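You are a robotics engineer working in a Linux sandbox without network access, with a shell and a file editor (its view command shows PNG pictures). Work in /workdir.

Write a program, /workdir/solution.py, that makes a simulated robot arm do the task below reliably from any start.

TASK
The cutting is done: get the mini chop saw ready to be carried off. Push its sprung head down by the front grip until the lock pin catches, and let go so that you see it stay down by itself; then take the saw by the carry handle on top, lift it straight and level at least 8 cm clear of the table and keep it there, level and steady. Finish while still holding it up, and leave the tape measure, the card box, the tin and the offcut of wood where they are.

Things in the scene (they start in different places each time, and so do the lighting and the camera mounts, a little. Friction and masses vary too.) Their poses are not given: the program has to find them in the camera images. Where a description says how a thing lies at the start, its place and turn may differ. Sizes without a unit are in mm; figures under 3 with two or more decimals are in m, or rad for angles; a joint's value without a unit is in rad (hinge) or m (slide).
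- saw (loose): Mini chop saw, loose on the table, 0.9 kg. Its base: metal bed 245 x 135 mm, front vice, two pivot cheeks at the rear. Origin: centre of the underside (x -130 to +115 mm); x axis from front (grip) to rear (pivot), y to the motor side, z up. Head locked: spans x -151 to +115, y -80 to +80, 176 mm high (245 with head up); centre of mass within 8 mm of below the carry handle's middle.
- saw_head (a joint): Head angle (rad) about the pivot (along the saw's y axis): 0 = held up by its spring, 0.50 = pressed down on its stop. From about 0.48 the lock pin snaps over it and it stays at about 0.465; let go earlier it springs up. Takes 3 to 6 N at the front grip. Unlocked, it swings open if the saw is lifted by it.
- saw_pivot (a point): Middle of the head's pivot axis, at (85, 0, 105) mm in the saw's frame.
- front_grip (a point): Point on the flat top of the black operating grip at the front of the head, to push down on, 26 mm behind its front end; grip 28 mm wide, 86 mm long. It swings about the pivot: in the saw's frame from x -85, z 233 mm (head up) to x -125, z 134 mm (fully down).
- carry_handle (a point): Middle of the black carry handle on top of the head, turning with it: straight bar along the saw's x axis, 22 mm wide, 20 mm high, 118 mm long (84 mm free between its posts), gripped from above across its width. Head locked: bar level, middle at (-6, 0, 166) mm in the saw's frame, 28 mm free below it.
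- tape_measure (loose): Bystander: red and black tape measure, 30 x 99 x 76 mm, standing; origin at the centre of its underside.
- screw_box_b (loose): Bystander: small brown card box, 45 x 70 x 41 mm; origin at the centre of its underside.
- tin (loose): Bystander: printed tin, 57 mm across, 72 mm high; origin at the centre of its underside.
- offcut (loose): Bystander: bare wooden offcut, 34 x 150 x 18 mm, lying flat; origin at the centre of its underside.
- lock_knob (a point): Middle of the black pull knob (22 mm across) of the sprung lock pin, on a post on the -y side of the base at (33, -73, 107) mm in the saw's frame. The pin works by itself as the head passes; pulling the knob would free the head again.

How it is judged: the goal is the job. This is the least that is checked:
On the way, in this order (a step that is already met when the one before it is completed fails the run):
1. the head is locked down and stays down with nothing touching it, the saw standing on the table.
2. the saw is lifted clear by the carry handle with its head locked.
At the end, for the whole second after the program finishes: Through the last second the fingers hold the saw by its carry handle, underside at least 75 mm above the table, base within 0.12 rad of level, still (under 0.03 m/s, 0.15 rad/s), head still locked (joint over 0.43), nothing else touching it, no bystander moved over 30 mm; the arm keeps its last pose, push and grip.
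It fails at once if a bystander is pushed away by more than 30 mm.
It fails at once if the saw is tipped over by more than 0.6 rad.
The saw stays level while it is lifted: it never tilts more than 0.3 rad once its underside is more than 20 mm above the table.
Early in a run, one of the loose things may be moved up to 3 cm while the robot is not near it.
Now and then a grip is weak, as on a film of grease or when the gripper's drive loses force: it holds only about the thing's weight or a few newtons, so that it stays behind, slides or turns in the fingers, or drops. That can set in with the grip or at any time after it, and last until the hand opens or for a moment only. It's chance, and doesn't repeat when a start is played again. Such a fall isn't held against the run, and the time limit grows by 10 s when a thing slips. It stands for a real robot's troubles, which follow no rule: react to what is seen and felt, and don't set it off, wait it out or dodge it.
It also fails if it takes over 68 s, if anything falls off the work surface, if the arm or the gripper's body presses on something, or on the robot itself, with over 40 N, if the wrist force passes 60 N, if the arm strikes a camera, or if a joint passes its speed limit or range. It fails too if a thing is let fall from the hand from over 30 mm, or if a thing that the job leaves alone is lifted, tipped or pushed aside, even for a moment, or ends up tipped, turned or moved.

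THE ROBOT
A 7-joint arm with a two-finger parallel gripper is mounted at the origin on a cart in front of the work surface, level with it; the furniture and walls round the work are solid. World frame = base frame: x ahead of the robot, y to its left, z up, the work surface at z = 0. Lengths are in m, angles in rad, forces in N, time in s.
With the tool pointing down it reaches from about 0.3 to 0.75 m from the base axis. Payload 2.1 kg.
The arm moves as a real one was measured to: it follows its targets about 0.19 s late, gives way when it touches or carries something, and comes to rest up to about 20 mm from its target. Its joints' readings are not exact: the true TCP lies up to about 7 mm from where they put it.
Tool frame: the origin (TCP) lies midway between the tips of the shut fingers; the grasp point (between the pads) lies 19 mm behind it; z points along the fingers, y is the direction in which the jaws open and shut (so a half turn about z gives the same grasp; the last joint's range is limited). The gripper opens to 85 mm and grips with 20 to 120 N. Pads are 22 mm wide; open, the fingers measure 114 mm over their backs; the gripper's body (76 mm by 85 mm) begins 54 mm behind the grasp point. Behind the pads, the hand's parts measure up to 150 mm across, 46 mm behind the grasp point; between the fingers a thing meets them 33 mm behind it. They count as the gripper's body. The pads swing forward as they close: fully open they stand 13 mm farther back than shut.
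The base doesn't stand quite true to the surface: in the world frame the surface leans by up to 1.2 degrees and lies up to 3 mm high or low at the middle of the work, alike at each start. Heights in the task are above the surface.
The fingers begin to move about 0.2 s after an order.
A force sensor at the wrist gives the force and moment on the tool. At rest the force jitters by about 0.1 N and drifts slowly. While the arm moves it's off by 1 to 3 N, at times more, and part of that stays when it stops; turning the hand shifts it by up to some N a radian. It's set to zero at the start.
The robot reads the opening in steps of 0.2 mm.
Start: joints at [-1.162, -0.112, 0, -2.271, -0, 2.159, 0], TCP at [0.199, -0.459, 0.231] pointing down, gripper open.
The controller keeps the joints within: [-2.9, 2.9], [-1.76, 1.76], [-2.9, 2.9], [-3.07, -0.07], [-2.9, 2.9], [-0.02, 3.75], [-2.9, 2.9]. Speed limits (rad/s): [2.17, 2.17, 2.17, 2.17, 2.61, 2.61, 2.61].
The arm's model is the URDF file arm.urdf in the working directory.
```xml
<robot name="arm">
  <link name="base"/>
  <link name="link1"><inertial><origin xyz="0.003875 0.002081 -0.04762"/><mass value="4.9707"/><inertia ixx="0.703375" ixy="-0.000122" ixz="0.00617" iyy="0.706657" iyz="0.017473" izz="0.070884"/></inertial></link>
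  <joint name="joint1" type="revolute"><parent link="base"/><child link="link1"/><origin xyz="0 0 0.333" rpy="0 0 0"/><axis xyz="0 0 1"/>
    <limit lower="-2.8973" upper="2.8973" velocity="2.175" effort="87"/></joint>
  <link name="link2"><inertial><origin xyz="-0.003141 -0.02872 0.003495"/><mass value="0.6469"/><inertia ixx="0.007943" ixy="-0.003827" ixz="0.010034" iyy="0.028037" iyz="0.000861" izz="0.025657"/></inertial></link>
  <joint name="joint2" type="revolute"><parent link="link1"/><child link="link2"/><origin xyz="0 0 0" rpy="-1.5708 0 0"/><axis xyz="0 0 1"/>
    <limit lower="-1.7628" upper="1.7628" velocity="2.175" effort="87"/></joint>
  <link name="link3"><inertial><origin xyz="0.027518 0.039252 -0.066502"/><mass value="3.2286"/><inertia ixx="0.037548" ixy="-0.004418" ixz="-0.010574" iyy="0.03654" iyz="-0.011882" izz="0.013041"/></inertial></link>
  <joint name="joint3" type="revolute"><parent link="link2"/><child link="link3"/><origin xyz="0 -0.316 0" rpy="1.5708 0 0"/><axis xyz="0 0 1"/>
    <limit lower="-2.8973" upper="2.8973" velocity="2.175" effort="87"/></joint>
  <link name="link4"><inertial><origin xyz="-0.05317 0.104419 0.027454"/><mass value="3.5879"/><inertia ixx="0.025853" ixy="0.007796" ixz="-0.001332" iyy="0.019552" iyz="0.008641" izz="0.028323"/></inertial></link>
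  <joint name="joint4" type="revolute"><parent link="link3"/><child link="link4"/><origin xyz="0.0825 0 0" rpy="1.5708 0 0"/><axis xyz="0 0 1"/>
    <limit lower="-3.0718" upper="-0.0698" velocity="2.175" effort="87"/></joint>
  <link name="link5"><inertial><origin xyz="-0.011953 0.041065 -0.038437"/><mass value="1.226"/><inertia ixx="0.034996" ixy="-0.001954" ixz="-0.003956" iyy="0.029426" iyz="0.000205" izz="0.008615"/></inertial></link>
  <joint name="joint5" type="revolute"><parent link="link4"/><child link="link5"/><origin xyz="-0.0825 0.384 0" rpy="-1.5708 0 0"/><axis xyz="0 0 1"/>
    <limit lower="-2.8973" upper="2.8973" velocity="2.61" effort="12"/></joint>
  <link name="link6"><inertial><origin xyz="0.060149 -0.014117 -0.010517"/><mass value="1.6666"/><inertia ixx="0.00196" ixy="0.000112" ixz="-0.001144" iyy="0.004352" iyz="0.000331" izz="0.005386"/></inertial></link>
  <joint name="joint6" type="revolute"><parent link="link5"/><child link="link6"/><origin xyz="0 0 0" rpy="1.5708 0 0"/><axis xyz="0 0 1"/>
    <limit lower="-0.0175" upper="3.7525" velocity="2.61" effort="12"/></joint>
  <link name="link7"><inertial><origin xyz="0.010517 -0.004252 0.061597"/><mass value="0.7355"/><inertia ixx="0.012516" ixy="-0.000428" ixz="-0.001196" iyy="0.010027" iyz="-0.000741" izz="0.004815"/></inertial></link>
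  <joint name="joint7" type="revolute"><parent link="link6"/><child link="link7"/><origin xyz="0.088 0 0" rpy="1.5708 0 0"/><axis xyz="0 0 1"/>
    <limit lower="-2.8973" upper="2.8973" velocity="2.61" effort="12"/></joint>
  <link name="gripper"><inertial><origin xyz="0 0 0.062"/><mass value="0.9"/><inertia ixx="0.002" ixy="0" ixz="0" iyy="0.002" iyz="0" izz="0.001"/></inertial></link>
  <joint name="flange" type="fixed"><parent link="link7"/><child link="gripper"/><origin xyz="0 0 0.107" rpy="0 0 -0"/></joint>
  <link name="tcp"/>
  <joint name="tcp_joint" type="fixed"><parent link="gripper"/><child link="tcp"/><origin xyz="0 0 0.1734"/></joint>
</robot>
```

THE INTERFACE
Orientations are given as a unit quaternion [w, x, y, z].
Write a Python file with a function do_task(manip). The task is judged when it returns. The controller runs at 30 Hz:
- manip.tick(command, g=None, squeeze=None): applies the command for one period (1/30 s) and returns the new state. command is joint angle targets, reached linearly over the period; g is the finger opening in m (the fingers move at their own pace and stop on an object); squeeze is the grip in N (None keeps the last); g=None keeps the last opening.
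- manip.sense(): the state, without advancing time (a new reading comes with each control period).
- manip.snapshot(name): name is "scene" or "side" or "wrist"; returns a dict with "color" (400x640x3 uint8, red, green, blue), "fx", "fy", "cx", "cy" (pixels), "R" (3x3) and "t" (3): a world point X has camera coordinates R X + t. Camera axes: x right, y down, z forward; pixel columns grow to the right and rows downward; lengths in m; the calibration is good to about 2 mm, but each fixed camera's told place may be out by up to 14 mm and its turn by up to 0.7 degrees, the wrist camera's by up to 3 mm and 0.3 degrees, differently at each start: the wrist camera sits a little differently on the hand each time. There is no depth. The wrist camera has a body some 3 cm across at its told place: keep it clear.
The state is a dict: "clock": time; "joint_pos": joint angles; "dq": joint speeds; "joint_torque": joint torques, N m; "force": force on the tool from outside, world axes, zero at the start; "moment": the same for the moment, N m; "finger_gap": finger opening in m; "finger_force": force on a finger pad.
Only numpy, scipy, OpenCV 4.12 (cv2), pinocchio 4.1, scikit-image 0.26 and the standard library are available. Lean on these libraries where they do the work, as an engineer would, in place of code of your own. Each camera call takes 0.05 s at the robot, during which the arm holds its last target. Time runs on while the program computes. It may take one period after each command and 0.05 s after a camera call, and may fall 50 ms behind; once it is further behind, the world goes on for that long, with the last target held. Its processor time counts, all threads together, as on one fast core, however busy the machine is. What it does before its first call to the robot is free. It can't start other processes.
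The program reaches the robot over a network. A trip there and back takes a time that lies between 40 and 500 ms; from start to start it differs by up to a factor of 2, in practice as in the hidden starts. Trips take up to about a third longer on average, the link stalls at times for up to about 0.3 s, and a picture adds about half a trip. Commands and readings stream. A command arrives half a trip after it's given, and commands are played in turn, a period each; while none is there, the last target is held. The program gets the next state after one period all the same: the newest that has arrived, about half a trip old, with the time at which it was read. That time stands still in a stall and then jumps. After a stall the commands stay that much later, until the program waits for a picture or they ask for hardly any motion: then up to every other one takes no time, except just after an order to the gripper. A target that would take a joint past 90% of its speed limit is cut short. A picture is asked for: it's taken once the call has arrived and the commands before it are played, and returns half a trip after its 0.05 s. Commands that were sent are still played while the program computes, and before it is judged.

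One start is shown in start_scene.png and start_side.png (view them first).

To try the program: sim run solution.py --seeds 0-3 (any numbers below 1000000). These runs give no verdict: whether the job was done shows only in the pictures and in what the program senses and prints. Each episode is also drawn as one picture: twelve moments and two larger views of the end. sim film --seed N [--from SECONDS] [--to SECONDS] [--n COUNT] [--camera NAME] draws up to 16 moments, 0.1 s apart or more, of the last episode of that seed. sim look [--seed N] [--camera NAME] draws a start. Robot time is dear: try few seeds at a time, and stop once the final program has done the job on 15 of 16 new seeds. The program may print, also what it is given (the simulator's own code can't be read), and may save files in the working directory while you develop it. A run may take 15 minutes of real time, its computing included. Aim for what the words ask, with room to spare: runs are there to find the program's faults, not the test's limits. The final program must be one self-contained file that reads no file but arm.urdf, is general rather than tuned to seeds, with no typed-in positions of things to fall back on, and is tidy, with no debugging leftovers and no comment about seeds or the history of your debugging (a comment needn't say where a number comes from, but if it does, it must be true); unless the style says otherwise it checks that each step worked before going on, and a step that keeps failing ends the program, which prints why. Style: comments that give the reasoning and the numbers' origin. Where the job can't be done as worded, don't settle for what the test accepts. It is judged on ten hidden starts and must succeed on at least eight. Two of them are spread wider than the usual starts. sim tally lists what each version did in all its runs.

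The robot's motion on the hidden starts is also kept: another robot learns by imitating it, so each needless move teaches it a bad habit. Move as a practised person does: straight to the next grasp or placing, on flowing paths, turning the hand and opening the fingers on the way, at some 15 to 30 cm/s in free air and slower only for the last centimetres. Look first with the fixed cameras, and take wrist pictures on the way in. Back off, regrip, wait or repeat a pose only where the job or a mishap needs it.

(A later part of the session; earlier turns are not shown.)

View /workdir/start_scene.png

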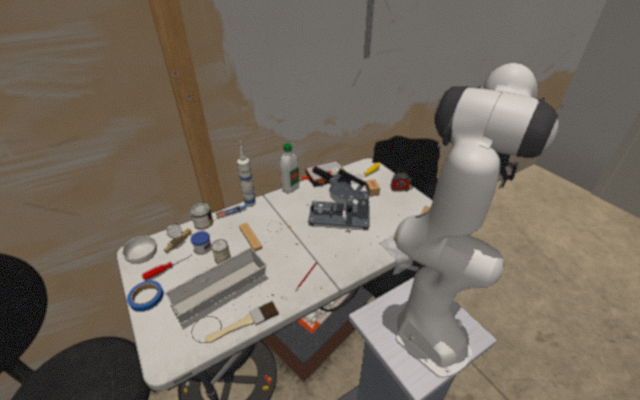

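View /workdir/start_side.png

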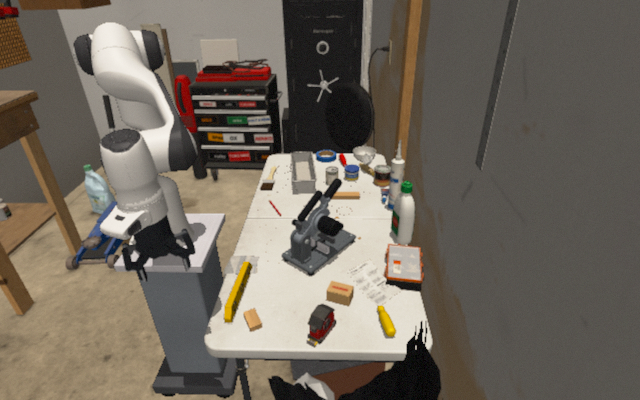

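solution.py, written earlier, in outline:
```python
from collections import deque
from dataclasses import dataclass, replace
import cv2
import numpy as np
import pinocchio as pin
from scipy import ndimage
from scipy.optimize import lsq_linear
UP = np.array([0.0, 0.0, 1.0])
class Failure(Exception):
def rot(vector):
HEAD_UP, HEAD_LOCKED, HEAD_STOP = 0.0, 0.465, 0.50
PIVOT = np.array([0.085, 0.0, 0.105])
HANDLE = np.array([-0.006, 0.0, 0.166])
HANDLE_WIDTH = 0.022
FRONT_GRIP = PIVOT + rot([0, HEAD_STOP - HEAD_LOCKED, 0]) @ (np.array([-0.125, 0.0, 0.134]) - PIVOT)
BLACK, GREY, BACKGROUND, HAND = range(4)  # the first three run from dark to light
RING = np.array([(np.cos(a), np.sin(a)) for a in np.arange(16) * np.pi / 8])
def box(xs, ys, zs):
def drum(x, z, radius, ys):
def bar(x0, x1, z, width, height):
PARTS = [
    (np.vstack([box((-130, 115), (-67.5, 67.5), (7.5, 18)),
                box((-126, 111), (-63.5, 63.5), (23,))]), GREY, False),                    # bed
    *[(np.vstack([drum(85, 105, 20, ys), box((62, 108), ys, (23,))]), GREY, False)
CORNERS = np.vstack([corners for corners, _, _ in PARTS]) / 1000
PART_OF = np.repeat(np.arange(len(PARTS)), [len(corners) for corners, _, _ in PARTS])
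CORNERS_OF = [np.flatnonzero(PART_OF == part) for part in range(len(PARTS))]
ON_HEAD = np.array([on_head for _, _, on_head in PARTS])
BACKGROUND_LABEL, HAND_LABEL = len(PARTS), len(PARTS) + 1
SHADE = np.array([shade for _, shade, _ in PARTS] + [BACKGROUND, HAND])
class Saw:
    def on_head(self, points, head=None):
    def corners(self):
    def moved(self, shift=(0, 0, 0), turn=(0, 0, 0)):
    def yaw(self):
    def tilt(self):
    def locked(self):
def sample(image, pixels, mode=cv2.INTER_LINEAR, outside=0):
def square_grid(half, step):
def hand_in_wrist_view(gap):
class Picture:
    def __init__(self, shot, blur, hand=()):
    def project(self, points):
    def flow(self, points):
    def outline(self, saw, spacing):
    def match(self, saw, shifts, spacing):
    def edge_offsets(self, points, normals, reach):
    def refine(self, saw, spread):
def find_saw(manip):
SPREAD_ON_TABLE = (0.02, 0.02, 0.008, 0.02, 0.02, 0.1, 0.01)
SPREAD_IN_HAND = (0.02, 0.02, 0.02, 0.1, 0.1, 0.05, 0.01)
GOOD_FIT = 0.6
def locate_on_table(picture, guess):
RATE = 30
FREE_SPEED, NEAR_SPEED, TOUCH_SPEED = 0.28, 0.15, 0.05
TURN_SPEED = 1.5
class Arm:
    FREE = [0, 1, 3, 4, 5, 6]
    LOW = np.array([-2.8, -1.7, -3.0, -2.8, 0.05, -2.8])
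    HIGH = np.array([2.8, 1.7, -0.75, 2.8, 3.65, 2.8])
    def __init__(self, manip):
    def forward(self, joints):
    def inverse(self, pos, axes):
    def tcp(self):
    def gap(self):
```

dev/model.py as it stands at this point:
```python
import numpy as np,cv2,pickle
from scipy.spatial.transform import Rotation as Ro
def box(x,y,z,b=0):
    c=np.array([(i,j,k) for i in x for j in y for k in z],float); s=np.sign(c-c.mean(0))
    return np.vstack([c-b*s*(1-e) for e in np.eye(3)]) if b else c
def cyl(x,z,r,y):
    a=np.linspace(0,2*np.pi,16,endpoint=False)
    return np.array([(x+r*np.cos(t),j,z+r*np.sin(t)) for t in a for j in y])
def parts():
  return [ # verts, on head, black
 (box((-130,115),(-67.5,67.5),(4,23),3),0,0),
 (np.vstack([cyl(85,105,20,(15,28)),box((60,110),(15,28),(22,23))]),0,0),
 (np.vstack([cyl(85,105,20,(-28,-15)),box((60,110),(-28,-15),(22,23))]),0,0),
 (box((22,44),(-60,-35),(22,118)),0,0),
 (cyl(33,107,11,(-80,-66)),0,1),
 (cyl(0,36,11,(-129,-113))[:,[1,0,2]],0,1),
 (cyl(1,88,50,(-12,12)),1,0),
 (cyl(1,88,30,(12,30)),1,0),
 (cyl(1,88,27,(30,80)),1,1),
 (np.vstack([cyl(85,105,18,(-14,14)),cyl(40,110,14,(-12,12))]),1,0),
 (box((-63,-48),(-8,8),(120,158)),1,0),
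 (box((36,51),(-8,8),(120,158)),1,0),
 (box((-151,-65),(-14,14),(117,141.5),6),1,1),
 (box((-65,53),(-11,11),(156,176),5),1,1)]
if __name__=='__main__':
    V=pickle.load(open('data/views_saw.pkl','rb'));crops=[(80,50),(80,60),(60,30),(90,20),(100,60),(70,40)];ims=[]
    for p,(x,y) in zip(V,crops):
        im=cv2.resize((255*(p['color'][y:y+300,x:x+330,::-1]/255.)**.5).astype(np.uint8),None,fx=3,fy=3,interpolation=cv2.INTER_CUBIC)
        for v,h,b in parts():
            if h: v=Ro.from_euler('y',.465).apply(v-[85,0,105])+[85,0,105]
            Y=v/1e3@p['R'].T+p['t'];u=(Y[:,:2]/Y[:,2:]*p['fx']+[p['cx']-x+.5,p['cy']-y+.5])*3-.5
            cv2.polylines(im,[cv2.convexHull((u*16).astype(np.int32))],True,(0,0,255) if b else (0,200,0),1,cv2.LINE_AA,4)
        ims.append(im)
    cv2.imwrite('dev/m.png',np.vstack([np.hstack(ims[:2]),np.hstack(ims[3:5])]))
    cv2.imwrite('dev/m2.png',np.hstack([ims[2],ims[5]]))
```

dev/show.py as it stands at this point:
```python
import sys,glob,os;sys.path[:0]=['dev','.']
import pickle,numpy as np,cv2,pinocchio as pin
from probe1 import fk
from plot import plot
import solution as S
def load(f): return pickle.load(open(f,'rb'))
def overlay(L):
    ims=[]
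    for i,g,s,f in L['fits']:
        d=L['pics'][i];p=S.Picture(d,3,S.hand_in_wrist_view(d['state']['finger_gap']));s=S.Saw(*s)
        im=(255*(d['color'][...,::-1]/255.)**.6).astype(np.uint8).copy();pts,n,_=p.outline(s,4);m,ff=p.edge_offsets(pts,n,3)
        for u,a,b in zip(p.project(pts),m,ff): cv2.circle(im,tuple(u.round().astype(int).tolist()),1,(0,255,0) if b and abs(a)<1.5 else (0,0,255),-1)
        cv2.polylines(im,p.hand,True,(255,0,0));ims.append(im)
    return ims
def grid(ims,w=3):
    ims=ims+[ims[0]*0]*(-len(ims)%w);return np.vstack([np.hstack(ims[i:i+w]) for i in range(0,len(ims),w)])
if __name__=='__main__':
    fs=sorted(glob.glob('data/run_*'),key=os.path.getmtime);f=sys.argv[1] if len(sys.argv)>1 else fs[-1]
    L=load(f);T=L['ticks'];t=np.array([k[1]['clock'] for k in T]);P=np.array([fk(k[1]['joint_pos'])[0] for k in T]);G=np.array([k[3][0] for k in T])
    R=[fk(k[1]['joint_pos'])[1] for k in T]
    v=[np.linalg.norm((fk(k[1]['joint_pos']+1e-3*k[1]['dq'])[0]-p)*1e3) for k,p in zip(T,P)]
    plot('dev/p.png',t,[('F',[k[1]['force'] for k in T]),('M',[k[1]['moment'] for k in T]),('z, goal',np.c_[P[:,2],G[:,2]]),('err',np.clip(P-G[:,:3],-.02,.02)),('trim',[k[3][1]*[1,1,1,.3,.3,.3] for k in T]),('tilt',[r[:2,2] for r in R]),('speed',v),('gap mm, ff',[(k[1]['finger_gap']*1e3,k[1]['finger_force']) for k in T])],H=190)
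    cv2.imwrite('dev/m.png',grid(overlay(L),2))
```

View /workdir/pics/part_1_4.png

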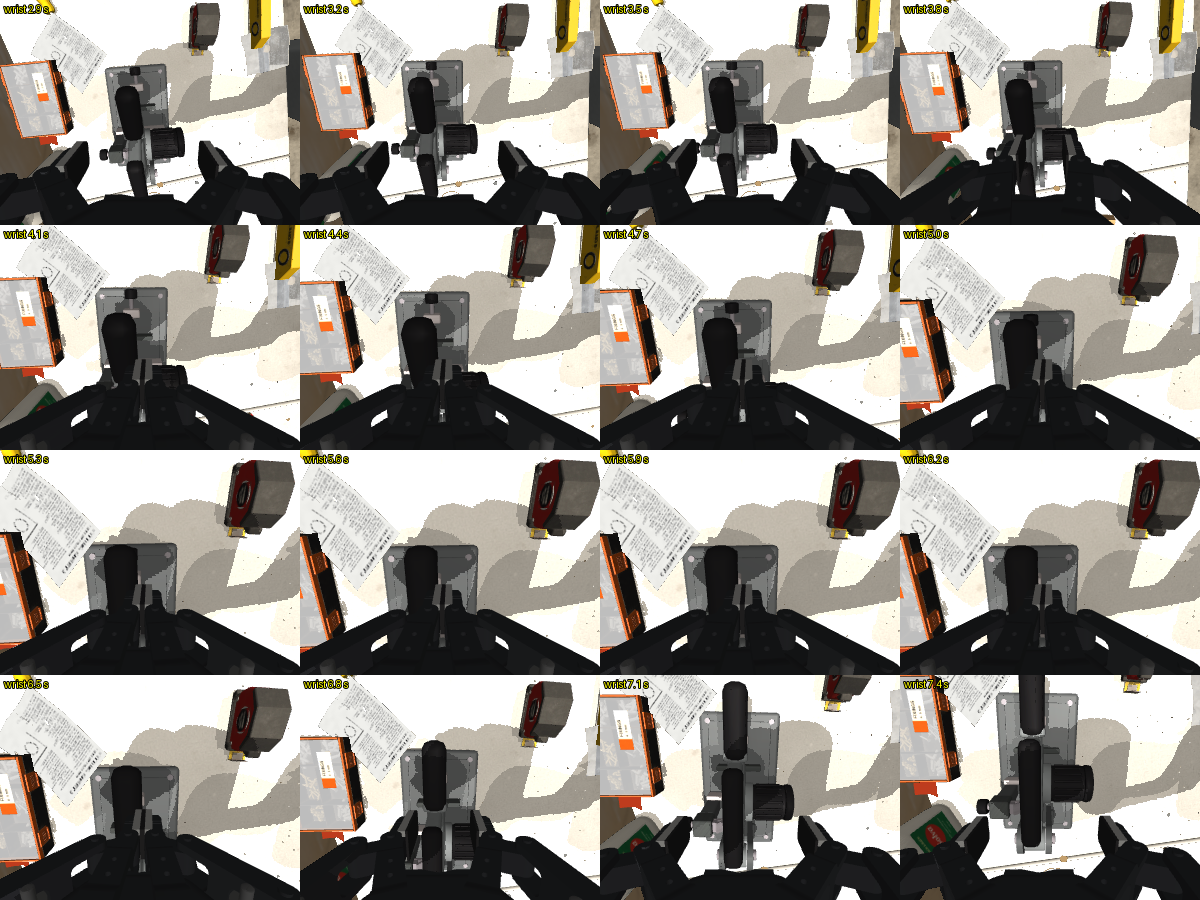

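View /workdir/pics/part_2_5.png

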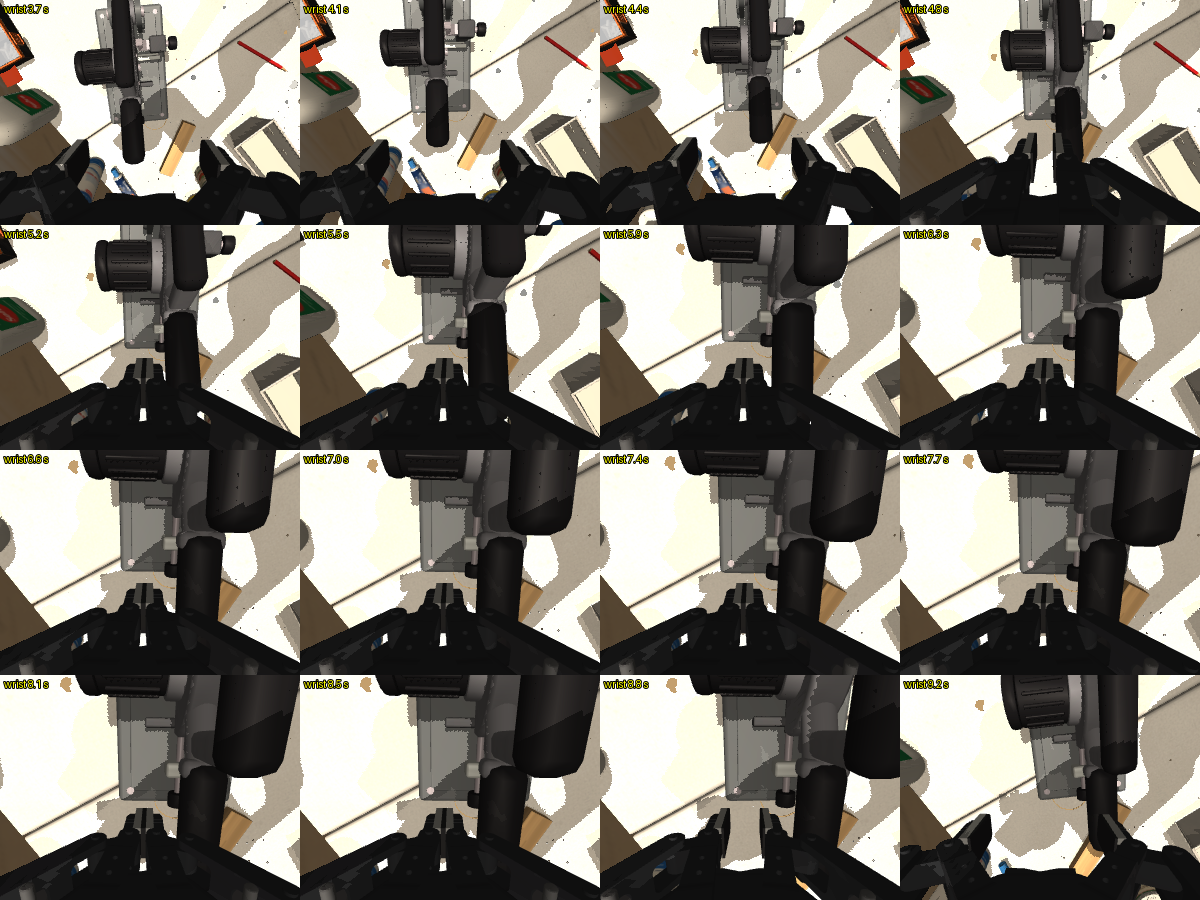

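```bash
cd /workdir; cat > dev/refit.py <<'E'
import sys;sys.path[:0]=['dev','.']
from show import *
from solution import box,drum,RING,GREY,BLACK,Saw,Picture
from scipy.optimize import least_squares
np.set_printoptions(precision=4,suppress=True,linewidth=150)
def bar(x0,x1,z,w,h,n,t0,k0,t1,k1):
    sec=np.sign(RING)*np.abs(RING)**n*(w/2,h/2)
    return np.array([(x,k*u,z+k*v) for x,k in ((x0,k0),(x0+t0,1),(x1-t1,1),(x1,k1)) for u,v in sec])
def make(P):
  g=lambda *k:[P[a] for a in k]
  return [
    (np.vstack([box((-130,115),(-64.5,64.5),g('bz0','bz1')),box((-127,112),(-67.5,67.5),g('bz0','bz1')), box((-126, 111), (-63.5, 63.5), (23,))]), GREY, False),
    *[(np.vstack([drum(85, 105, P['cr'], ys), box(g('cx0','cx1'), ys, (23,))]), GREY, False) for ys in (g('cy0','cy'),(-P['cy'],-P['cy0']))],
    (box(g('px0','px1'), g('py0','py1'), (23, P['pz'])), GREY, False),
    (drum(33, 107, P['kr'], g('k0','k1')), BLACK, False),
    (drum(0, P['vz'], P['vr'], g('v0','v1'))[:, [1, 0, 2]], BLACK, False),
    (drum(P['gx'], P['gz'], P['gr'], (-11, 11)), GREY, True),
    (drum(P['mx'], P['mz'], 29, (11, 25)), GREY, True),
    (np.vstack([drum(P['mx'], P['mz'], P['mr'], g('m0','m2')),drum(P['mx'], P['mz'], P['mr2'], g('m1'))]), BLACK, True),
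    (np.vstack([drum(85, 105, P['hr'], (-14, 14)), drum(40, 110, 14, (-11, 11))]), GREY, True),
    *[(box(xs, (-8, 8), (120, 157)), GREY, True) for xs in ((-63, -48), (36, 51))],
    (bar(*g('f0','f1','fz','fw','fh','n','ft','fk','ft1','fk1')), BLACK, True),
    (bar(*g('h0','h1','hz','hw','hh','n','ht','hk','ht','hk')), BLACK, True)]
P0=dict(bz0=7.5,bz1=18,cr=20,cy0=15,cy=26,cx0=62,cx1=108,px0=22,px1=44,py0=-58,py1=-35,pz=118,kr=11,k0=-79,k1=-67,vz=36,vr=11,v0=-129,v1=-114,gx=0,gz=85,gr=43,mx=2,mz=89,mr=26.5,mr2=23,m0=25,m2=76,m1=80,hr=18,f0=-151,f1=-68,fz=123,fw=28,fh=25.5,ft=8,fk=.72,ft1=6,fk1=.72,n=.77,h0=-65,h1=53,hz=166,hw=22,hh=20,ht=6,hk=.7)
def install(parts):
    S.CORNERS=np.vstack([c for c,_,_ in parts])/1000;S.PART_OF=np.repeat(np.arange(len(parts)),[len(c) for c,_,_ in parts]);S.CORNERS_OF=[np.flatnonzero(S.PART_OF==i) for i in range(len(parts))]
pics=[];saws=[];cols=[]
for v in load('data/views_saw.pkl'):
    pics.append(Picture(v,3,S.hand_in_wrist_view(.085)));saws.append(Saw(np.zeros(3),np.eye(3),0.));cols.append(v['color'])
for f in sorted(glob.glob('data/run_*'),key=os.path.getmtime):
    L=load(f)
    for i,g,s,q in L['fits'][:-1]:
        if q>.62: d=L['pics'][i];pics.append(Picture(d,3,S.hand_in_wrist_view(d['state']['finger_gap'])));saws.append(Saw(s[0],s[1],.465*(s[2]>.3)));cols.append(d['color'])
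P=dict(P0);K=list(P)
sd=np.array([.15 if k in('fk','fk1','hk','n') else .15 if k=='hz' else .6 if k in ('f0','h0','h1','fw','hw','hh','m1') else 3 for k in K])
SP=[.01]*3+[.05]*3+[1e-4]
for it in range(7):
    install(make(P));obs=[];qs=[]
    for j,p in enumerate(pics):
        saws[j],q=p.refine(saws[j],SP);pts,n,part=p.outline(saws[j],4);miss,f=p.edge_offsets(pts,n,6 if it<3 else 4)
        obs.append((p.project(pts)[f]+n[f]*miss[f,None],n[f],part[f]));qs.append(q)
    print(np.round(qs,2))
    def res(z):
        install(make(dict(zip(K,z[:len(K)]))));r=[]
        for j,(p,(u,n,part)) in enumerate(zip(pics,obs)):
            d=z[len(K)+6*j:][:6];px=p.project(saws[j].moved(d[:3]/1e3,d[3:]/1e3).corners())
            r.append(np.where(S.PART_OF[None]==part[:,None],n@px.T,-1e9).max(1)-(n*u).sum(1))
        return np.r_[np.concatenate(r),(z[:len(K)]-[P0[k] for k in K])/sd,z[len(K):]/20]
    z=least_squares(res,np.r_[[P[k] for k in K],np.zeros(6*len(pics))],loss='soft_l1',f_scale=.6,max_nfev=5,x_scale='jac').x
    P=dict(zip(K,z[:len(K)]))
print({k:round(float(v),2) for k,v in P.items()});install(make(P));ims=[]
for p,c,s in list(zip(pics,cols,saws))[6:]:
    s,q=p.refine(s,SP);print(s.pos,pin.log3(S.rot(-s.yaw*S.UP)@s.axes),q)
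    im=(255*(c[...,::-1]/255.)**.6).astype(np.uint8).copy();pts,n,_=p.outline(s,4);m,ff=p.edge_offsets(pts,n,3)
    for u,a,b in zip(p.project(pts),m,ff): cv2.circle(im,tuple(u.round().astype(int).tolist()),1,(0,255,0) if b and abs(a)<1.5 else (0,0,255),-1)
    ims.append(im[:360,140:520])
cv2.imwrite('dev/m.png',grid(ims,5))
E
time python3 dev/refit.py
```

View /workdir/dev/m.png

```bash
cd /workdir; python3 - <<'E'
import sys;sys.path[:0]=['dev','.']
from show import *
np.set_printoptions(precision=4,suppress=True,linewidth=150)
for f in sorted(glob.glob('data/run_*'),key=os.path.getmtime):
    L=load(f);s=S.Saw(*L['fits'][0][2]);g=S.square_grid(.06,.002).reshape(-1,2)
    print(f,[g[S.Picture(d,2).match(s,g,3).argmax()] for d in L['pics'][:2]])
E
```

```text
[0.95 0.9  0.88 0.68 0.8  0.94 0.95 0.83 0.72 0.87 0.83 0.67 0.88 0.84 0.84 0.88 0.85 0.88 0.89 0.84 0.85 0.63]
[0.96 0.9  0.93 0.73 0.84 0.97 0.94 0.89 0.89 0.92 0.94 0.84 0.93 0.87 0.89 0.92 0.87 0.89 0.93 0.96 0.93 0.88]
[0.96 0.91 0.93 0.73 0.84 0.98 0.95 0.92 0.93 0.93 0.97 0.9  0.93 0.92 0.94 0.91 0.91 0.92 0.96 0.96 0.96 0.93]
[0.97 0.92 0.91 0.76 0.82 0.96 0.95 0.94 0.93 0.95 0.96 0.9  0.94 0.92 0.93 0.91 0.92 0.94 0.96 0.95 0.96 0.91]
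[0.95 0.95 0.91 0.75 0.82 0.97 0.95 0.94 0.92 0.96 0.96 0.93 0.94 0.94 0.92 0.94 0.93 0.93 0.97 0.96 0.98 0.92]
[0.95 0.94 0.9  0.77 0.83 0.97 0.95 0.95 0.93 0.96 0.96 0.95 0.94 0.94 0.94 0.95 0.93 0.94 0.98 0.96 0.98 0.92]
[0.95 0.93 0.9  0.75 0.84 0.97 0.95 0.94 0.93 0.96 0.96 0.94 0.94 0.94 0.94 0.94 0.93 0.94 0.97 0.97 0.97 0.93]
{'bz0': 11.11, 'bz1': 19.85, 'cr': 22.01, 'cy0': 16.41, 'cy': 25.0, 'cx0': 62.04, 'cx1': 107.2, 'px0': 21.12, 'px1': 44.55, 'py0': -59.45, 'py1': -34.67, 'pz': 122.75, 'kr': 10.54, 'k0': -78.66, 'k1': -67.78, 'vz': 37.89, 'vr': 10.82, 'v0': -128.21, 'v1': -113.36, 'gx': -4.33, 'gz': 84.55, 'gr': 46.23, 'mx': 1.33, 'mz': 91.97, 'mr': 27.26, 'mr2': 25.2, 'm0': 23.7, 'm2': 76.21, 'm1': 79.48, 'hr': 17.74, 'f0': -149.92, 'f1': -66.88, 'fz': 126.17, 'fw': 28.22, 'fh': 25.26, 'ft': 8.31, 'fk': 0.68, 'ft1': 8.75, 'fk1': 0.61, 'n': 0.79, 'h0': -63.26, 'h1': 54.31, 'hz': 168.57, 'hw': 22.38, 'hh': 19.75, 'ht': 6.21, 'hk': 0.56}
[ 0.6708 -0.0236  0.0088] [ 0.0042 -0.0134  0.    ] 0.9453125
[ 0.6692 -0.0215  0.0066] [ 0.0014 -0.0204  0.    ] 0.9391727493917275
[ 0.6696 -0.0198  0.106 ] [ 0.0095 -0.0305  0.0001] 0.9290540540540541
[ 0.5984 -0.0702  0.0045] [-0.0048  0.0217  0.0001] 0.9579579579579579
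[ 0.5996 -0.0672  0.0058] [-0.0094  0.0195  0.0001] 0.9703504043126685
[ 0.5972 -0.064   0.1133] [-0.0097  0.0141  0.0001] 0.9508196721311475
[ 0.606  -0.0815  0.0018] [-0.0129  0.0209  0.0001] 0.9496402877697842
[ 0.6252 -0.0868  0.003 ] [-0.014   0.0084  0.0001] 0.9414634146341463
[ 0.6288 -0.0854  0.1111] [-0.0131  0.0079  0.0001] 0.9275862068965517
[ 0.6304 -0.0616  0.0063] [-0.0047 -0.0077 -0.    ] 0.9294605809128631
[ 0.6298 -0.0595  0.0046] [-0.0049 -0.0165 -0.    ] 0.9160493827160494
[ 0.6317 -0.0565  0.1154] [ 0.0049 -0.0331  0.0001] 0.9463087248322147
[0.6029 0.0377 0.0058] [ 0.0206  0.0045 -0.    ] 0.9770491803278688
[0.5693 0.056  0.0045] [ 0.0218 -0.0034  0.    ] 0.9661016949152542
[0.5685 0.0588 0.004 ] [ 0.0195  0.001  -0.    ] 0.9753424657534246
[0.5697 0.0617 0.1141] [ 0.0187 -0.0005  0.    ] 0.9430604982206405

real	0m47.089s
user	1m3.055s
sys	0m0.376s
```

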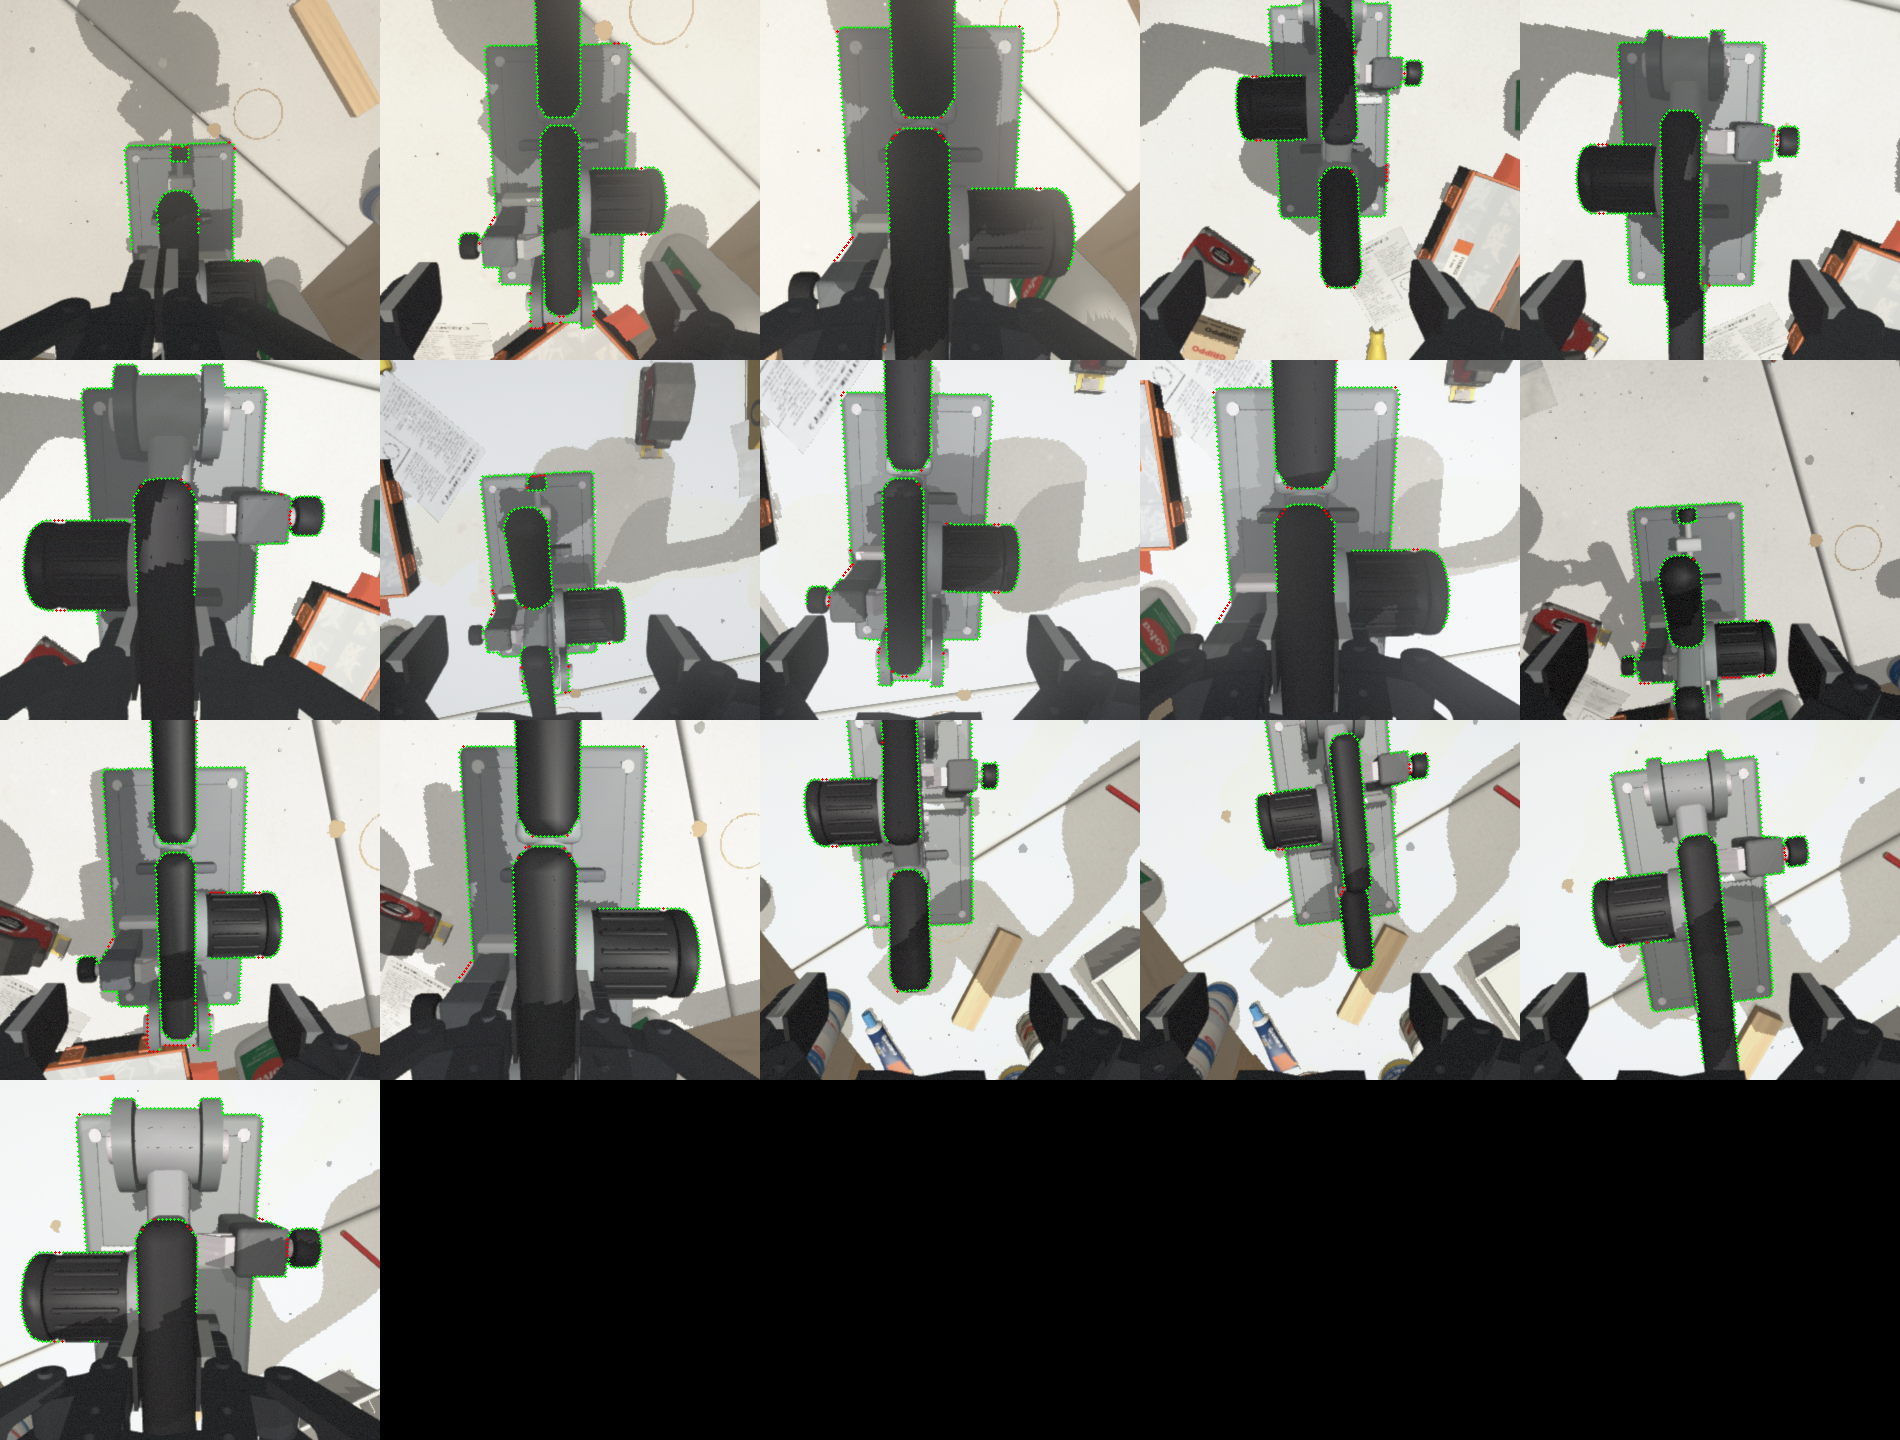

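```text
data/run_2158426.pkl [array([-0.034,  0.038]), array([-0.024,  0.004])]
data/run_2159520.pkl [array([-0.022,  0.026]), array([-0.014,  0.   ])]
data/run_2159528.pkl [array([-0.006,  0.014]), array([-0.01 ,  0.002])]
data/run_2159532.pkl [array([-0.046,  0.026]), array([-0.016,  0.012])]
data/run_2159564.pkl [array([-0.002,  0.016]), array([-0.012,  0.016])]
```

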